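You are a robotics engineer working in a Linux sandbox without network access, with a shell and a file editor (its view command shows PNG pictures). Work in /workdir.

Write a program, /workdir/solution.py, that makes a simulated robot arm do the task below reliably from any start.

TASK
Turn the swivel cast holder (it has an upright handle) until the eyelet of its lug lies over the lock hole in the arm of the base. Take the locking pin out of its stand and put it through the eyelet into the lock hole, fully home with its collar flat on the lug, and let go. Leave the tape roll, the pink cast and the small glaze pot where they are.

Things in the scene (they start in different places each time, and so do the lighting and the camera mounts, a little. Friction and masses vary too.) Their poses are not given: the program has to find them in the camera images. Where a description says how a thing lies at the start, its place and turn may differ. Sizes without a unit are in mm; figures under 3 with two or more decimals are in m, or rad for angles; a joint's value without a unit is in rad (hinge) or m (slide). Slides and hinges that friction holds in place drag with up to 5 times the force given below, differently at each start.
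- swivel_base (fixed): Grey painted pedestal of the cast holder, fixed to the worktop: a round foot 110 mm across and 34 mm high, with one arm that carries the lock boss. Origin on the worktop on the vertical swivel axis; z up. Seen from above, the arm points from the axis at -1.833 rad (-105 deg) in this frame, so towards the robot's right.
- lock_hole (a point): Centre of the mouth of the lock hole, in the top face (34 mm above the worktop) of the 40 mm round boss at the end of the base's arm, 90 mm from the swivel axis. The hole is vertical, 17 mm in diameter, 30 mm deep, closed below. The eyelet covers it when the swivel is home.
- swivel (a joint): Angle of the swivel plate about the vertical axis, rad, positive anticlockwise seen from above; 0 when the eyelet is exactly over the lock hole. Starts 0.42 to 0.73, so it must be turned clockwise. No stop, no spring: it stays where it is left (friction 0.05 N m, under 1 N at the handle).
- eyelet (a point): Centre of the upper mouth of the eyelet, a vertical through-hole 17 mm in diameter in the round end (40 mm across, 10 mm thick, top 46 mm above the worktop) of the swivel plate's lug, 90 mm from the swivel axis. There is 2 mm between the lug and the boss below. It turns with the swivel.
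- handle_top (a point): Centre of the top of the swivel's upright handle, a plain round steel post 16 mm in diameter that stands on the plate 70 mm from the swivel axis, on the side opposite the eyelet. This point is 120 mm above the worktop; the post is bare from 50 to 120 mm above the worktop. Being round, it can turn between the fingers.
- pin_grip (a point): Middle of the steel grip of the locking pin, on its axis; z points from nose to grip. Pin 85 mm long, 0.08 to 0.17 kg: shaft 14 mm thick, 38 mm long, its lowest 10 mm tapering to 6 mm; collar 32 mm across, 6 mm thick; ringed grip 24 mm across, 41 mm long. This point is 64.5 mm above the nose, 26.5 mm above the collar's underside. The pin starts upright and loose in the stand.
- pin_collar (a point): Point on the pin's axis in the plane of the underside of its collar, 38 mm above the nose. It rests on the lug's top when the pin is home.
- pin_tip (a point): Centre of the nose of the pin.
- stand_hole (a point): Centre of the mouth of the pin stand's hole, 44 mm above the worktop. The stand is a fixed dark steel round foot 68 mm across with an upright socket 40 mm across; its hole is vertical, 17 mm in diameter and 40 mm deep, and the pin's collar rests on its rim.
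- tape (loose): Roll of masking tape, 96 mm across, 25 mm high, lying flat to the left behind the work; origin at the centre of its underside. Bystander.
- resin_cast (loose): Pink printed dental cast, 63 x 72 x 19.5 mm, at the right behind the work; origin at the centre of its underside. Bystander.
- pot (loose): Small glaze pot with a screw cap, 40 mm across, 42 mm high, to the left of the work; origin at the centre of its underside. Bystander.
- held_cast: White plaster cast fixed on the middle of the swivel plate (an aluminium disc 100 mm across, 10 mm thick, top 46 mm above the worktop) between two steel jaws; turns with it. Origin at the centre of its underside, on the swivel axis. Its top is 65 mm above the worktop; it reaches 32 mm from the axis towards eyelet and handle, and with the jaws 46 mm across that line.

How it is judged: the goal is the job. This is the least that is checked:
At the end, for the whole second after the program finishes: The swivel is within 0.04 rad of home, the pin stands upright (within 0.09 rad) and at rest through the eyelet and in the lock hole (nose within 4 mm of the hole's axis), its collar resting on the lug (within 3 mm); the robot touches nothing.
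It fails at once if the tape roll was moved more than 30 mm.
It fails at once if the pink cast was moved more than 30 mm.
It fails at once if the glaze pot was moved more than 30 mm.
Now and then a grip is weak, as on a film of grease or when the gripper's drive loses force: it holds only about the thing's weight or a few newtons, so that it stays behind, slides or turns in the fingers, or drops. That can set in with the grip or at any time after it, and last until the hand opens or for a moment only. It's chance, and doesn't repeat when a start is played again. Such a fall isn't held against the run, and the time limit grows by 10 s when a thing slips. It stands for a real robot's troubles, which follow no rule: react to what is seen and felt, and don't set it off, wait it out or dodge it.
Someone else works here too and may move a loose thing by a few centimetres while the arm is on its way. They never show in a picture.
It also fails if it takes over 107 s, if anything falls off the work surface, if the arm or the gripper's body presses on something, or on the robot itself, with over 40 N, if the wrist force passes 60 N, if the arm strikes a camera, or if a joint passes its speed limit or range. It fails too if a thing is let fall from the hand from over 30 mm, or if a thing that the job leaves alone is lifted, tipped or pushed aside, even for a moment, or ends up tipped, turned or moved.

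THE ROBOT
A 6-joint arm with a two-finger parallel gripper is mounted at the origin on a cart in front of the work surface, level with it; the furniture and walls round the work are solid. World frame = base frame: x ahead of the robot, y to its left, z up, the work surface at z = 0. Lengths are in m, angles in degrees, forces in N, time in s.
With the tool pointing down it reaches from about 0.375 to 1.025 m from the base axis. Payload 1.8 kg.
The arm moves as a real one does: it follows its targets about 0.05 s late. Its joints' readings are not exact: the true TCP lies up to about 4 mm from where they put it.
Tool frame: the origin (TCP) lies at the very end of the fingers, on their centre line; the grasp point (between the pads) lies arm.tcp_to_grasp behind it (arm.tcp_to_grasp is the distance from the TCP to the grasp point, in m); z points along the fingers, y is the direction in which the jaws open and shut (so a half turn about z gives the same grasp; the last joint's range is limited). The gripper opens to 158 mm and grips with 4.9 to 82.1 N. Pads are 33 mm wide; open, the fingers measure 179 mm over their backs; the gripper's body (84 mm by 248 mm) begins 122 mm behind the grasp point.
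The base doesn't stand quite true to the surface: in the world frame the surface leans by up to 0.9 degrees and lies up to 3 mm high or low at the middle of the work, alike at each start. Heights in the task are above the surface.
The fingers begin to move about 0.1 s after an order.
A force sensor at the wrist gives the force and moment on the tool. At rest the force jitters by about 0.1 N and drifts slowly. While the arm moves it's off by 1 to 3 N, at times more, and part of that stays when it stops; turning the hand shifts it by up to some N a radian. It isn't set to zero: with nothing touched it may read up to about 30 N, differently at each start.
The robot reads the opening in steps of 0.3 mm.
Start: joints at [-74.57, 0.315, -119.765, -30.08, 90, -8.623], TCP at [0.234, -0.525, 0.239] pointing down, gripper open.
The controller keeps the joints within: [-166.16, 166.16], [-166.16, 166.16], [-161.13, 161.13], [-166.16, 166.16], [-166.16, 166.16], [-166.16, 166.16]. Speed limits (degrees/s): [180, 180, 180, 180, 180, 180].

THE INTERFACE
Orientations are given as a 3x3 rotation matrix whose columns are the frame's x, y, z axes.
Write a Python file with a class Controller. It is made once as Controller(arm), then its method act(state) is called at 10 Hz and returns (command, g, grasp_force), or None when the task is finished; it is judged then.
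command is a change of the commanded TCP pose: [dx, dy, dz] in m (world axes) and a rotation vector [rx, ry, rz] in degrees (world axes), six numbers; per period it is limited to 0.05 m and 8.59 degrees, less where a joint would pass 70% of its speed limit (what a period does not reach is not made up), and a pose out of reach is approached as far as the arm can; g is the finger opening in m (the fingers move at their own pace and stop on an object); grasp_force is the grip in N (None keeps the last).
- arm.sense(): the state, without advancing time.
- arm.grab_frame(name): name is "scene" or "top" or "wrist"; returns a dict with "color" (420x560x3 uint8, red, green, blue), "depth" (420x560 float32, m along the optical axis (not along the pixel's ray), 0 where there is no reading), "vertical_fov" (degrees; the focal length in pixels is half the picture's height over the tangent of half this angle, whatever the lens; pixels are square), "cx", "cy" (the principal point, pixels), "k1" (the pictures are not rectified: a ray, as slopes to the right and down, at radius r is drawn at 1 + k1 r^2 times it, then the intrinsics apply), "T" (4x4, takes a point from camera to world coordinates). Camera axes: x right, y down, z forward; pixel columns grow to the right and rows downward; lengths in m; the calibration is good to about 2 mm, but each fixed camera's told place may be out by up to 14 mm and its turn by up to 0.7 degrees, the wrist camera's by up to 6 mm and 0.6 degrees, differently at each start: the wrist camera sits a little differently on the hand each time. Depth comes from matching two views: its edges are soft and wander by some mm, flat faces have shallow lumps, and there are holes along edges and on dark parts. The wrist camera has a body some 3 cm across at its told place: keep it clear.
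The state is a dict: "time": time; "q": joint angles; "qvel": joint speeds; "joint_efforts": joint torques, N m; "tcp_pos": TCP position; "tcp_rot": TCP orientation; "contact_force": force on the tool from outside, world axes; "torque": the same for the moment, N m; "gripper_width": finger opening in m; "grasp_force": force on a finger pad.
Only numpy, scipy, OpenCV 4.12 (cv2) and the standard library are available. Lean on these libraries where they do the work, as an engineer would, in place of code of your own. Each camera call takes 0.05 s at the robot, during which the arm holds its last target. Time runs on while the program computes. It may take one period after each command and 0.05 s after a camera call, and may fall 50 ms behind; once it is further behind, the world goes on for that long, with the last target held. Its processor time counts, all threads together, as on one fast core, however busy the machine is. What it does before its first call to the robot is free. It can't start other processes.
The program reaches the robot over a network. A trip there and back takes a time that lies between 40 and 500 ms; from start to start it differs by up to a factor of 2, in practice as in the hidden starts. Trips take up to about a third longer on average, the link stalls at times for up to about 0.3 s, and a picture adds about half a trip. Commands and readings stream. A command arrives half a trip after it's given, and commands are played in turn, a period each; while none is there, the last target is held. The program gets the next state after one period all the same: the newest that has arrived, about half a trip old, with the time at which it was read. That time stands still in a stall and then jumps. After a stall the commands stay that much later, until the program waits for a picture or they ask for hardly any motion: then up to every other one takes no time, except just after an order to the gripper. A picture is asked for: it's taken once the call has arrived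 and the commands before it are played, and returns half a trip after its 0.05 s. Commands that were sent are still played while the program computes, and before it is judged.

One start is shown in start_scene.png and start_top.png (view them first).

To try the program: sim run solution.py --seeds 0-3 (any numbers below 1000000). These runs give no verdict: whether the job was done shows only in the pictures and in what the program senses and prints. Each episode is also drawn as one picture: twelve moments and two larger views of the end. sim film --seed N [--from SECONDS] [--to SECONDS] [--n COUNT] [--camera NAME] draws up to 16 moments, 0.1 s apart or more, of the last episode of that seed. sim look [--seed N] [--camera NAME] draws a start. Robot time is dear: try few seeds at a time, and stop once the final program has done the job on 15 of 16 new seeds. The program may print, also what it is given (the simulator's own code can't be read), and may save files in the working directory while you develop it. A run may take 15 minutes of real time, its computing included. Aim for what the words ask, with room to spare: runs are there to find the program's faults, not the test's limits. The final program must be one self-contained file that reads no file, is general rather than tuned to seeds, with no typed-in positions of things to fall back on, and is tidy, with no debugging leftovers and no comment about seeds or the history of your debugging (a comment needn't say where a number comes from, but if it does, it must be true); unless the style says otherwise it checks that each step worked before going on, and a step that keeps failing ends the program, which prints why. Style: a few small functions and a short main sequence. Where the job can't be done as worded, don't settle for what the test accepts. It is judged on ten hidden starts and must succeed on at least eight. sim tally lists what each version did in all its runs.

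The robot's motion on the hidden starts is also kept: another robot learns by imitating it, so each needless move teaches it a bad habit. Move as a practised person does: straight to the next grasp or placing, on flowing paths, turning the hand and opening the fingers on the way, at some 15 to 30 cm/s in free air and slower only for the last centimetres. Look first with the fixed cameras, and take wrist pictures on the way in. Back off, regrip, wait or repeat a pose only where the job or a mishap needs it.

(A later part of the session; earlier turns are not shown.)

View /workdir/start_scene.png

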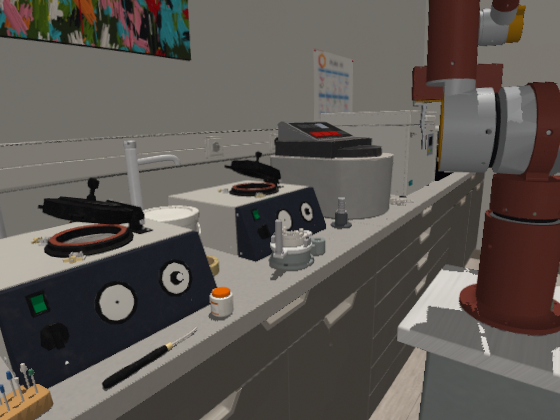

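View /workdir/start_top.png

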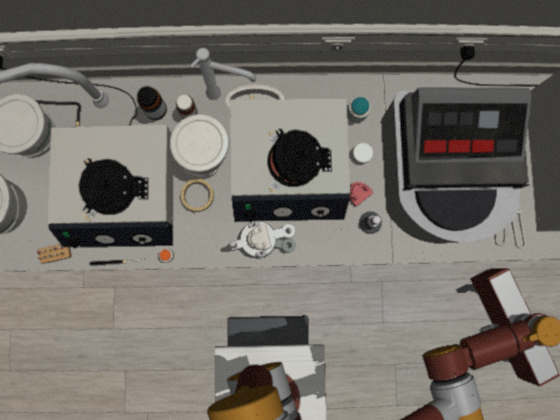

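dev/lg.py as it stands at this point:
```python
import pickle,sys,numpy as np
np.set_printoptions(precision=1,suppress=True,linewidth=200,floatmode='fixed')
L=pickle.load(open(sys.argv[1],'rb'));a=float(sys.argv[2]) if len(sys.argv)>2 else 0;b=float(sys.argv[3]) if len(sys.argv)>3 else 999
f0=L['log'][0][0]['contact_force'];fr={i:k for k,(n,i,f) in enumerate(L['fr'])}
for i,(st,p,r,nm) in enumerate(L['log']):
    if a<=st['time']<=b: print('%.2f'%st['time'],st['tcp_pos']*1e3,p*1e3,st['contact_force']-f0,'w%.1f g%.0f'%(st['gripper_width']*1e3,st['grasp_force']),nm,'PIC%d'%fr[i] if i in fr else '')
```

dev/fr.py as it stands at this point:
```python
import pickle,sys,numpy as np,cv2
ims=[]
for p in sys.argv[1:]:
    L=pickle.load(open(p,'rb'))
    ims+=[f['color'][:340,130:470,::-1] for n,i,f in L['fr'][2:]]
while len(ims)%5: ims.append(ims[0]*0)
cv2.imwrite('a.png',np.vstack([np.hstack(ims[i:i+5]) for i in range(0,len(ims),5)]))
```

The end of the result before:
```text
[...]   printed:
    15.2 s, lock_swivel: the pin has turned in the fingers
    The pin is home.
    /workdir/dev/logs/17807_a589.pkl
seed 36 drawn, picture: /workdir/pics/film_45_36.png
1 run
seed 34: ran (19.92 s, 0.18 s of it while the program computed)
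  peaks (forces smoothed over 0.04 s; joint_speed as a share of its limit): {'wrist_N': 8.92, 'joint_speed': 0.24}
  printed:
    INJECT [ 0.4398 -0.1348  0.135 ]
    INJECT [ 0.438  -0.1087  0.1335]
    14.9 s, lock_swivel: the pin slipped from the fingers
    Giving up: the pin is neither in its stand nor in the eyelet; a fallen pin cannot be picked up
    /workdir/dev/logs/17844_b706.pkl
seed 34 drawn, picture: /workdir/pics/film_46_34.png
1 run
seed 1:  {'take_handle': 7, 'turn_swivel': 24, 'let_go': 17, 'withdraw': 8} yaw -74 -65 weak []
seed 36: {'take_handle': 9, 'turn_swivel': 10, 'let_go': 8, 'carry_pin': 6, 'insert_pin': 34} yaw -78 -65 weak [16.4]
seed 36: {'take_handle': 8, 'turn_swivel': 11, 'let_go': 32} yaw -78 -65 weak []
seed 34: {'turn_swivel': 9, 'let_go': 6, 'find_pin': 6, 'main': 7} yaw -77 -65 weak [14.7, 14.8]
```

```bash
cd /workdir/dev; python3 lg.py logs/17807_a589.pkl 14.5; python3 fr.py logs/17807_a589.pkl logs/17844_b706.pkl
```

View /workdir/dev/a.png

View /workdir/pics/film_46_34.png

```text
14.56 [ 442.7 -236.3  127.6] [ 441.7 -155.2  130.3] [-0.7 -1.1 -1.2] w23.7 g13 carry_pin 
14.66 [ 443.6 -233.4  138.1] [ 442.0 -142.1  128.9] [-0.3 -2.8  1.5] w23.7 g13 carry_pin 
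14.76 [ 441.2 -220.9  138.2] [ 442.2 -132.1  127.8] [-0.8 -0.8 -1.6] w23.7 g13 carry_pin 
14.87 [ 441.0 -203.4  136.0] [ 442.3 -125.3  127.1] [-0.3 -1.2 -1.5] w23.7 g13 carry_pin 
14.98 [ 441.6 -179.7  133.1] [ 442.4 -121.9  126.7] [ 0.5  1.1 -2.5] w23.7 g13 carry_pin 
15.06 [ 441.9 -165.2  131.5] [ 442.4 -120.2  126.5] [ 0.7  1.7 -2.0] w23.7 g13 carry_pin 
15.16 [ 442.3 -150.0  130.0] [ 442.4 -120.2  129.9] [ 0.3  0.6 -1.7] w23.7 g13 carry_pin PIC6
15.89 [ 442.9 -120.6  126.2] [ 442.4 -120.3  131.5] [-0.5 -0.1 -1.4] w23.7 g13 carry_pin 
15.99 [ 442.8 -120.5  126.1] [ 442.5 -120.5  128.9] [-0.2 -0.1 -1.3] w23.7 g13 carry_pin 
16.09 [ 442.8 -120.5  126.1] [ 442.6 -121.0  123.2] [-0.2 -0.0 -1.4] w23.7 g13 carry_pin 
16.18 [ 442.8 -120.5  126.1] [ 442.7 -121.3  120.2] [-0.2 -0.0 -1.3] w23.7 g13 carry_pin 
16.25 [ 442.5 -120.6  127.1] [ 443.0 -121.3  116.5] [-0.6 -0.6 -2.2] w23.7 g13 insert_pin PIC7
17.04 [ 443.2 -120.3  120.1] [ 443.3 -121.3  111.6] [-0.3  0.4 -1.3] w23.7 g13 insert_pin 
17.14 [ 443.3 -121.4  120.1] [ 443.6 -121.3  106.7] [-0.3 -0.4 -1.5] w23.7 g13 insert_pin 
17.23 [ 443.1 -121.5  120.0] [ 443.7 -121.3  101.8] [-0.1  0.5 -1.5] w23.7 g13 insert_pin 
17.36 [ 443.0 -121.6  119.4] [ 443.7 -121.3   96.9] [-0.6  0.2 -0.2] w23.7 g13 insert_pin 
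17.46 [ 442.5 -121.7  115.4] [ 443.7 -121.3   92.0] [-1.6  0.1 -2.3] w23.7 g13 insert_pin 
17.56 [ 445.7 -123.3  112.3] [ 443.7 -121.3   87.1] [ 0.0 -0.6 -0.4] w23.7 g13 insert_pin 
17.65 [ 444.8 -122.6  106.7] [ 443.7 -121.3   82.2] [-0.5  0.7 -1.0] w23.7 g13 insert_pin 
17.73 [ 444.0 -122.2  102.3] [ 443.7 -121.3   77.3] [ 0.1  0.2 -1.9] w23.7 g13 insert_pin 
17.82 [ 444.3 -122.1   97.4] [ 443.7 -121.3   72.3] [ 0.9  0.2 -0.8] w23.7 g13 insert_pin 
17.93 [ 444.3 -121.8   93.4] [ 443.7 -121.3   67.4] [-0.2  0.6 -0.8] w23.7 g13 insert_pin 
18.05 [ 444.3 -121.8   87.2] [ 443.7 -121.3   62.5] [ 0.2  0.0 -1.6] w23.7 g13 insert_pin 
18.15 [ 443.9 -121.8   82.1] [ 443.7 -121.3   57.7] [ 0.3 -0.2 -2.0] w23.7 g13 insert_pin 
18.25 [ 444.4 -121.6   78.3] [ 443.7 -121.3   55.0] [ 0.3  0.4 -0.8] w23.7 g13 insert_pin 
18.35 [ 443.6 -121.7   73.0] [ 443.7 -121.3   54.3] [-2.9  0.8  1.4] w23.7 g13 insert_pin 
18.41 [ 442.1 -120.8   70.1] [ 443.7 -121.3   53.5] [-1.8  0.8 -2.6] w23.7 g13 insert_pin 
18.50 [ 443.0 -121.8   68.6] [ 443.7 -121.3   53.5] [-4.3  1.4  2.1] w23.7 g13 insert_pin 
18.58 [ 442.4 -121.3   63.7] [ 443.7 -121.3   53.5] [-4.1  1.4 -1.1] w23.7 g13 insert_pin 
18.71 [ 442.5 -121.3   57.5] [ 443.7 -121.3   53.5] [-5.4  0.7 -0.4] w23.7 g13 insert_pin 
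18.82 [ 442.6 -121.2   53.9] [ 443.7 -121.3   53.5] [-13.5   3.5  16.9] w23.7 g13 let_go 
18.93 [ 442.9 -121.5   53.8] [ 443.7 -121.3   53.5] [-18.0   5.0  24.1] w23.7 g13 let_go 
19.03 [ 443.1 -122.0   53.6] [ 443.7 -121.3   53.5] [-18.1   4.3  25.3] w23.7 g13 let_go 
19.13 [ 443.1 -122.1   53.5] [ 443.7 -121.3   53.5] [-18.8   4.5  25.5] w23.7 g13 let_go 
19.26 [ 443.1 -122.1   53.5] [ 443.7 -121.3   53.5] [-19.0   4.3  25.7] w23.7 g13 let_go 
19.32 [ 444.7 -121.7   53.8] [ 443.7 -121.3   57.6] [-2.3  0.0  0.6] w27.2 g1 insert_pin 
19.43 [ 446.6 -122.1   54.5] [ 443.7 -121.3   67.2] [-0.4 -0.6  0.5] w49.2 g0 insert_pin 
19.55 [ 446.6 -121.9   54.3] [ 443.7 -121.3   81.7] [ 0.6 -0.1 -0.1] w55.4 g0 insert_pin 
19.57 [ 446.7 -121.9   54.4] [ 443.7 -121.3   94.5] [0.5 0.0 0.1] w55.7 g0 insert_pin 
19.65 [ 446.0 -121.8   53.9] [ 443.7 -121.3  104.1] [-0.7 -0.0 -0.7] w56.0 g0 insert_pin 
19.85 [ 444.0 -121.3   53.6] [ 443.7 -121.3  110.5] [ 0.1  0.3 -0.8] w56.0 g0 insert_pin 
19.95 [ 439.4 -118.6   57.8] [ 443.7 -121.3  113.5] [-2.6 -0.4 -1.9] w56.0 g0 insert_pin 
20.04 [ 439.5 -118.8   69.2] [ 443.7 -121.3  113.5] [-0.9 -1.0 -1.1] w56.0 g0 main PIC8
```

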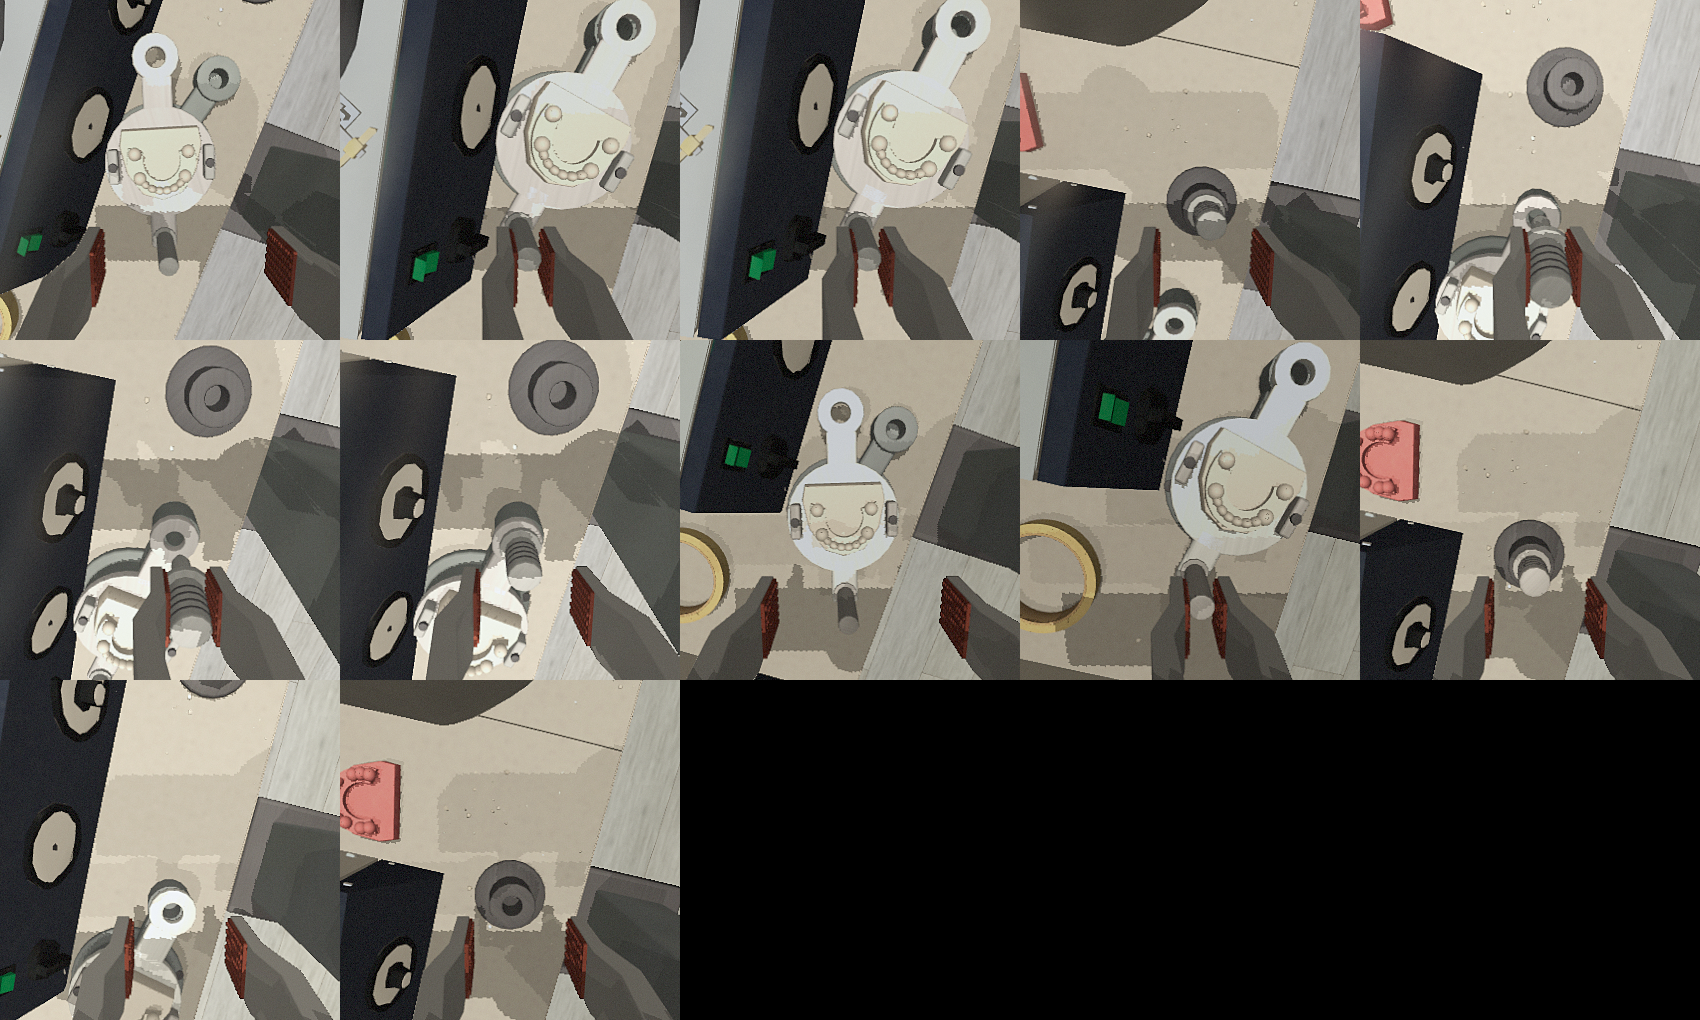

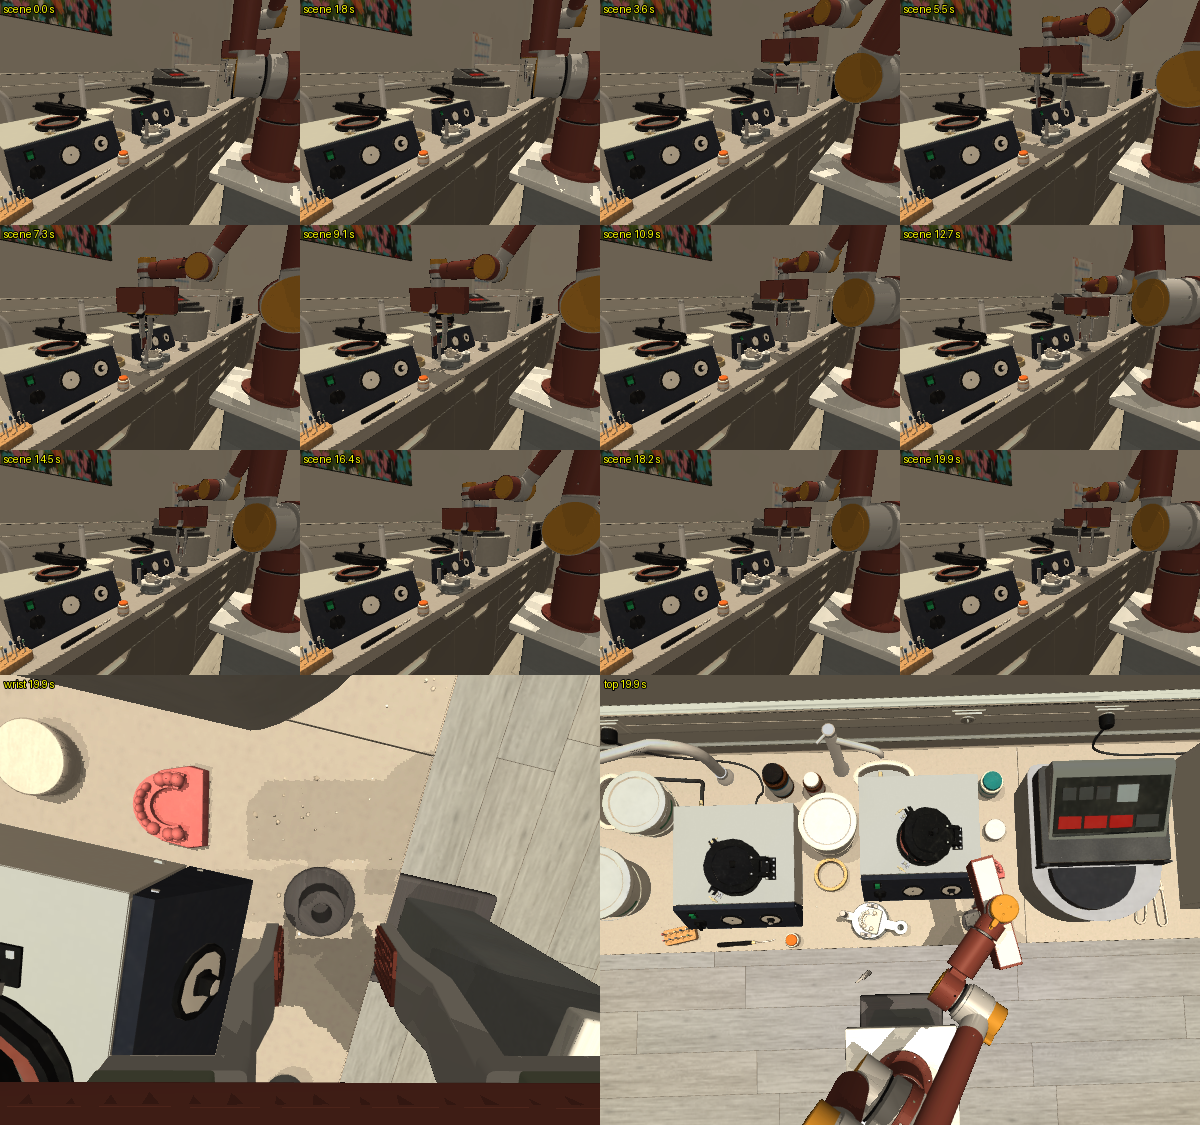

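```bash
cd /workdir; sim run solution.py --seeds 100-107 | tee /tmp/f1
```

```text
seed 100: ran (19.78 s, 0.78 s of it while the program computed)
  peaks (forces smoothed over 0.04 s; joint_speed as a share of its limit): {'wrist_N': 9.98, 'joint_speed': 0.26}
  printed:
    The pin is home.
seed 101: ran (21.37 s, 0.9 s of it while the program computed)
  peaks (forces smoothed over 0.04 s; joint_speed as a share of its limit): {'wrist_N': 9.89, 'joint_speed': 0.25}
  printed:
    The pin is home.
seed 102: ran (20.34 s, 0.63 s of it while the program computed)
  peaks (forces smoothed over 0.04 s; joint_speed as a share of its limit): {'wrist_N': 10.97, 'joint_speed': 0.25}
  printed:
    The pin is home.
seed 103: ran (19.44 s, 0.92 s of it while the program computed)
  peaks (forces smoothed over 0.04 s; joint_speed as a share of its limit): {'wrist_N': 13.65, 'joint_speed': 0.23}
  printed:
    The pin is home.
seed 104: ran (21.29 s, 0.27 s of it while the program computed)
  peaks (forces smoothed over 0.04 s; joint_speed as a share of its limit): {'wrist_N': 11.01, 'joint_speed': 0.26}
  printed:
    The pin is home.
seed 105: ran (21.29 s, 0.28 s of it while the program computed)
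  peaks (forces smoothed over 0.04 s; joint_speed as a share of its limit): {'wrist_N': 11.86, 'joint_speed': 0.23}
  printed:
    The pin is home.
seed 106: ran (19.34 s, 0.56 s of it while the program computed)
  peaks (forces smoothed over 0.04 s; joint_speed as a share of its limit): {'wrist_N': 10.88, 'joint_speed': 0.21}
  printed:
    The pin is home.
seed 107: ran (20.19 s, 0.27 s of it while the program computed)
  peaks (forces smoothed over 0.04 s; joint_speed as a share of its limit): {'wrist_N': 14.53, 'joint_speed': 0.23}
  printed:
    The pin is home.
seed 100 drawn, picture: /workdir/pics/film_54_100.png
seed 101 drawn, picture: /workdir/pics/film_54_101.png
seed 102 drawn, picture: /workdir/pics/film_54_102.png
seed 103 drawn, picture: /workdir/pics/film_54_103.png
seed 104 drawn, picture: /workdir/pics/film_54_104.png
seed 105 drawn, picture: /workdir/pics/film_54_105.png
seed 106 drawn, picture: /workdir/pics/film_54_106.png
seed 107 drawn, picture: /workdir/pics/film_54_107.png
8 run
```

```bash
cd /workdir; sim run solution.py --seeds 108-115 | tee /tmp/f2 | grep -v drawn; python3 - <<'E'
import cv2,re,numpy as np
ps=re.findall(r'/workdir/pics/\S+png',open('/tmp/f1').read()+open('/tmp/f2').read())
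t=[]
for p in ps:
    im=cv2.imread(p)[675:]; c=cv2.resize(im[130:330,200:440],None,fx=1.8,fy=1.8,interpolation=cv2.INTER_CUBIC); cv2.putText(c,p[-7:-4],(5,22),0,.8,(0,0,255),2); t.append(c)
cv2.imwrite('dev/a.png',np.vstack([np.hstack(t[i:i+4]) for i in range(0,16,4)]))
E
```

View /workdir/dev/a.png

```text
seed 108: ran (20.25 s, 0.34 s of it while the program computed)
  peaks (forces smoothed over 0.04 s; joint_speed as a share of its limit): {'wrist_N': 11.78, 'joint_speed': 0.26}
  printed:
    The pin is home.
seed 109: ran (20.52 s, 0.31 s of it while the program computed)
  peaks (forces smoothed over 0.04 s; joint_speed as a share of its limit): {'wrist_N': 22.24, 'joint_speed': 0.23}
  printed:
    8.1 s, turn_swivel: something blocks the handle
    13.2 s, turn_swivel: something blocks the handle
    17.8 s, turn_swivel: something blocks the handle
    Giving up: turn_swivel failed 3 times
seed 110: ran (19.17 s, 0.39 s of it while the program computed)
  peaks (forces smoothed over 0.04 s; joint_speed as a share of its limit): {'wrist_N': 21.85, 'joint_speed': 0.26}
  printed:
    7.2 s, turn_swivel: something blocks the handle
    11.7 s, turn_swivel: something blocks the handle
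    16.5 s, turn_swivel: something blocks the handle
    Giving up: turn_swivel failed 3 times
seed 111: ran (24.57 s, 0.24 s of it while the program computed)
  peaks (forces smoothed over 0.04 s; joint_speed as a share of its limit): {'wrist_N': 9.37, 'joint_speed': 0.22}
  printed:
    13.7 s, lock_swivel: the pin slipped from the fingers
    The pin is home.
seed 112: ran (19.67 s, 0.76 s of it while the program computed)
  peaks (forces smoothed over 0.04 s; joint_speed as a share of its limit): {'wrist_N': 10.07, 'joint_speed': 0.22}
  printed:
    The pin is home.
seed 113: ran (19.93 s, 0.75 s of it while the program computed)
  peaks (forces smoothed over 0.04 s; joint_speed as a share of its limit): {'wrist_N': 12.37, 'joint_speed': 0.22}
  printed:
    The pin is home.
seed 114: ran (19.66 s, 0.72 s of it while the program computed)
  peaks (forces smoothed over 0.04 s; joint_speed as a share of its limit): {'wrist_N': 13.08, 'joint_speed': 0.21}
  printed:
    The pin is home.
seed 115: ran (19.77 s)
  peaks (forces smoothed over 0.04 s; joint_speed as a share of its limit): {'wrist_N': 10.67, 'joint_speed': 0.25}
  printed:
    The pin is home.
8 run
```

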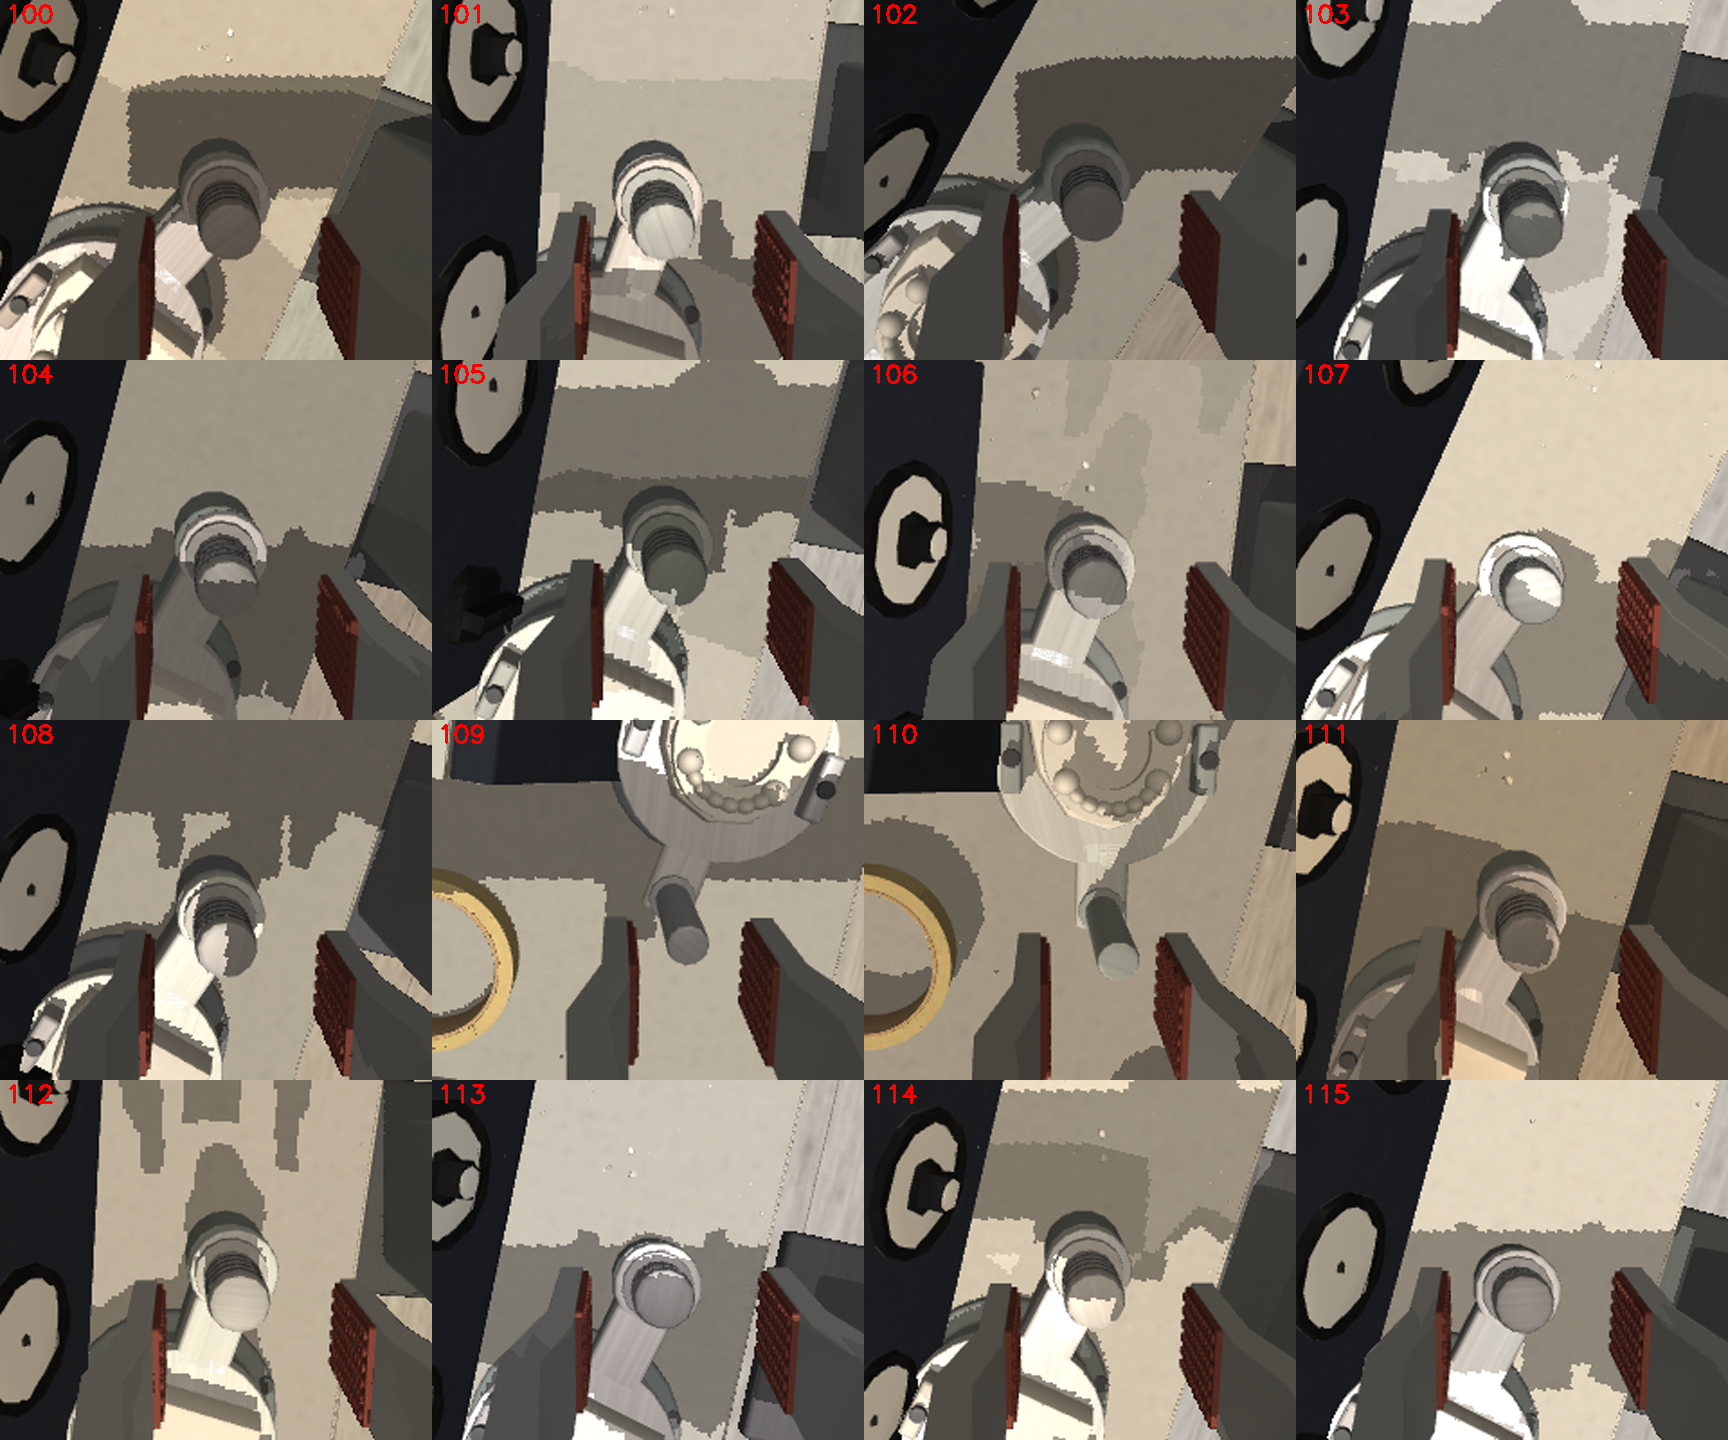

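```bash
cd /workdir; python3 - <<'E'
import cv2,glob,numpy as np
t=[]
for s in (109,110):
    im=cv2.imread(sorted(glob.glob('pics/film_*_%d.png'%s))[-1])[675:]
    c=im[0:260,160:480]; c=(255*(c/255.)**.5).astype(np.uint8); t.append(cv2.resize(c,None,fx=2.8,fy=2.8,interpolation=cv2.INTER_CUBIC))
cv2.imwrite('dev/a.png',np.hstack(t))
E
sim tally | tail -30
```

View /workdir/dev/a.png

```text
versions 1-2: 7 runs
version 3, dev/run.py: 2 runs, on seeds 4-5; peak wrist force 40 N, highest fall 0 mm, largest shift of a thing to be left alone 0 mm
version 4, dev/run.py: 6 runs, on seeds 0-5; peak wrist force 23 N, highest fall 0 mm, largest shift of a thing to be left alone 0 mm
version 5, dev/run.py: 2 runs, on seeds 0-1; peak wrist force 23 N, highest fall 0 mm, largest shift of a thing to be left alone 0 mm
version 6, dev/run.py: 1 runs, on seeds 1; peak wrist force 60 N, highest fall 0 mm, largest shift of a thing to be left alone 0 mm
version 7, dev/run.py: 12 runs, on seeds 10-21; peak wrist force 27 N, highest fall 0 mm, largest shift of a thing to be left alone 0 mm
version 8, dev/run.py: 4 runs, on seeds 12,17,19,21; peak wrist force 40 N, highest fall 0 mm, largest shift of a thing to be left alone 0 mm
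version 9, dev/run.py: 8 runs, on seeds 30-37; peak wrist force 21 N, highest fall 0 mm, largest shift of a thing to be left alone 0 mm
version 10, dev/run.py: 1 runs, on seeds 1; peak wrist force 23 N, highest fall 0 mm, largest shift of a thing to be left alone 0 mm
version 11, dev/run.py: 1 runs, on seeds 36; peak wrist force 33 N, highest fall 10 mm, largest shift of a thing to be left alone 0 mm
version 12, dev/run.py: 1 runs, on seeds 36; peak wrist force 32 N, highest fall 0 mm, largest shift of a thing to be left alone 0 mm
version 13, dev/run.py: 1 runs, on seeds 34; peak wrist force 9 N, highest fall 787 mm, largest shift of a thing to be left alone 0 mm
version 14, solution.py as it stands: 16 runs, on seeds 100-115; peak wrist force 22 N, highest fall 0 mm, largest shift of a thing to be left alone 0 mm
```

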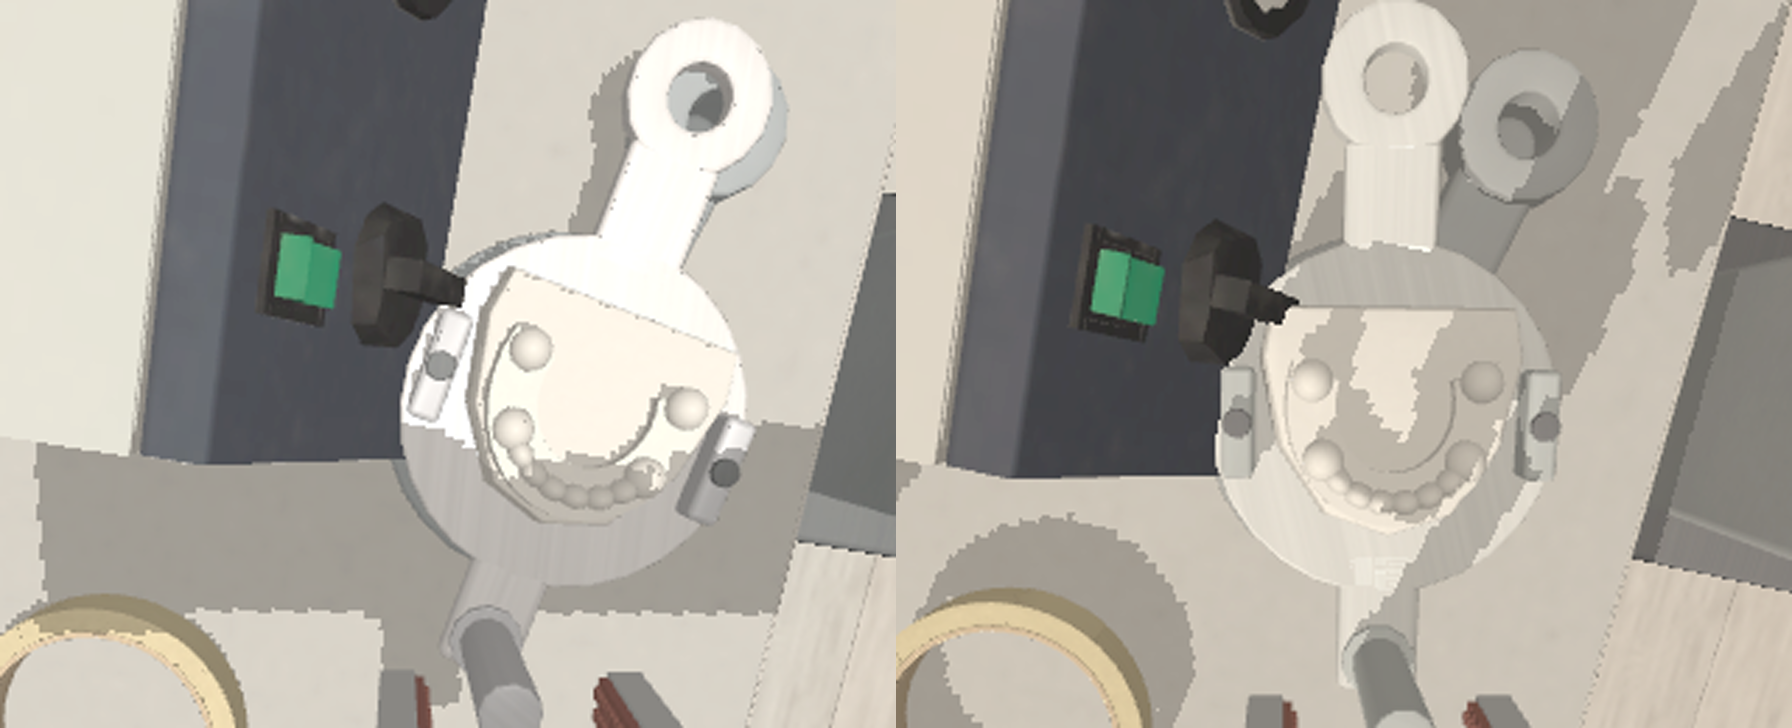

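```bash
cd /workdir; wc -l solution.py; grep -n "print\|open(\|seed" solution.py; rm -rf __pycache__ dev/__pycache__
```

```text
572 solution.py
549:            print(f"{robot.state['time']:.1f} s, {step.__name__}: {why}")
563:        print("The pin is home.")
571:            print("Giving up:", why)
```

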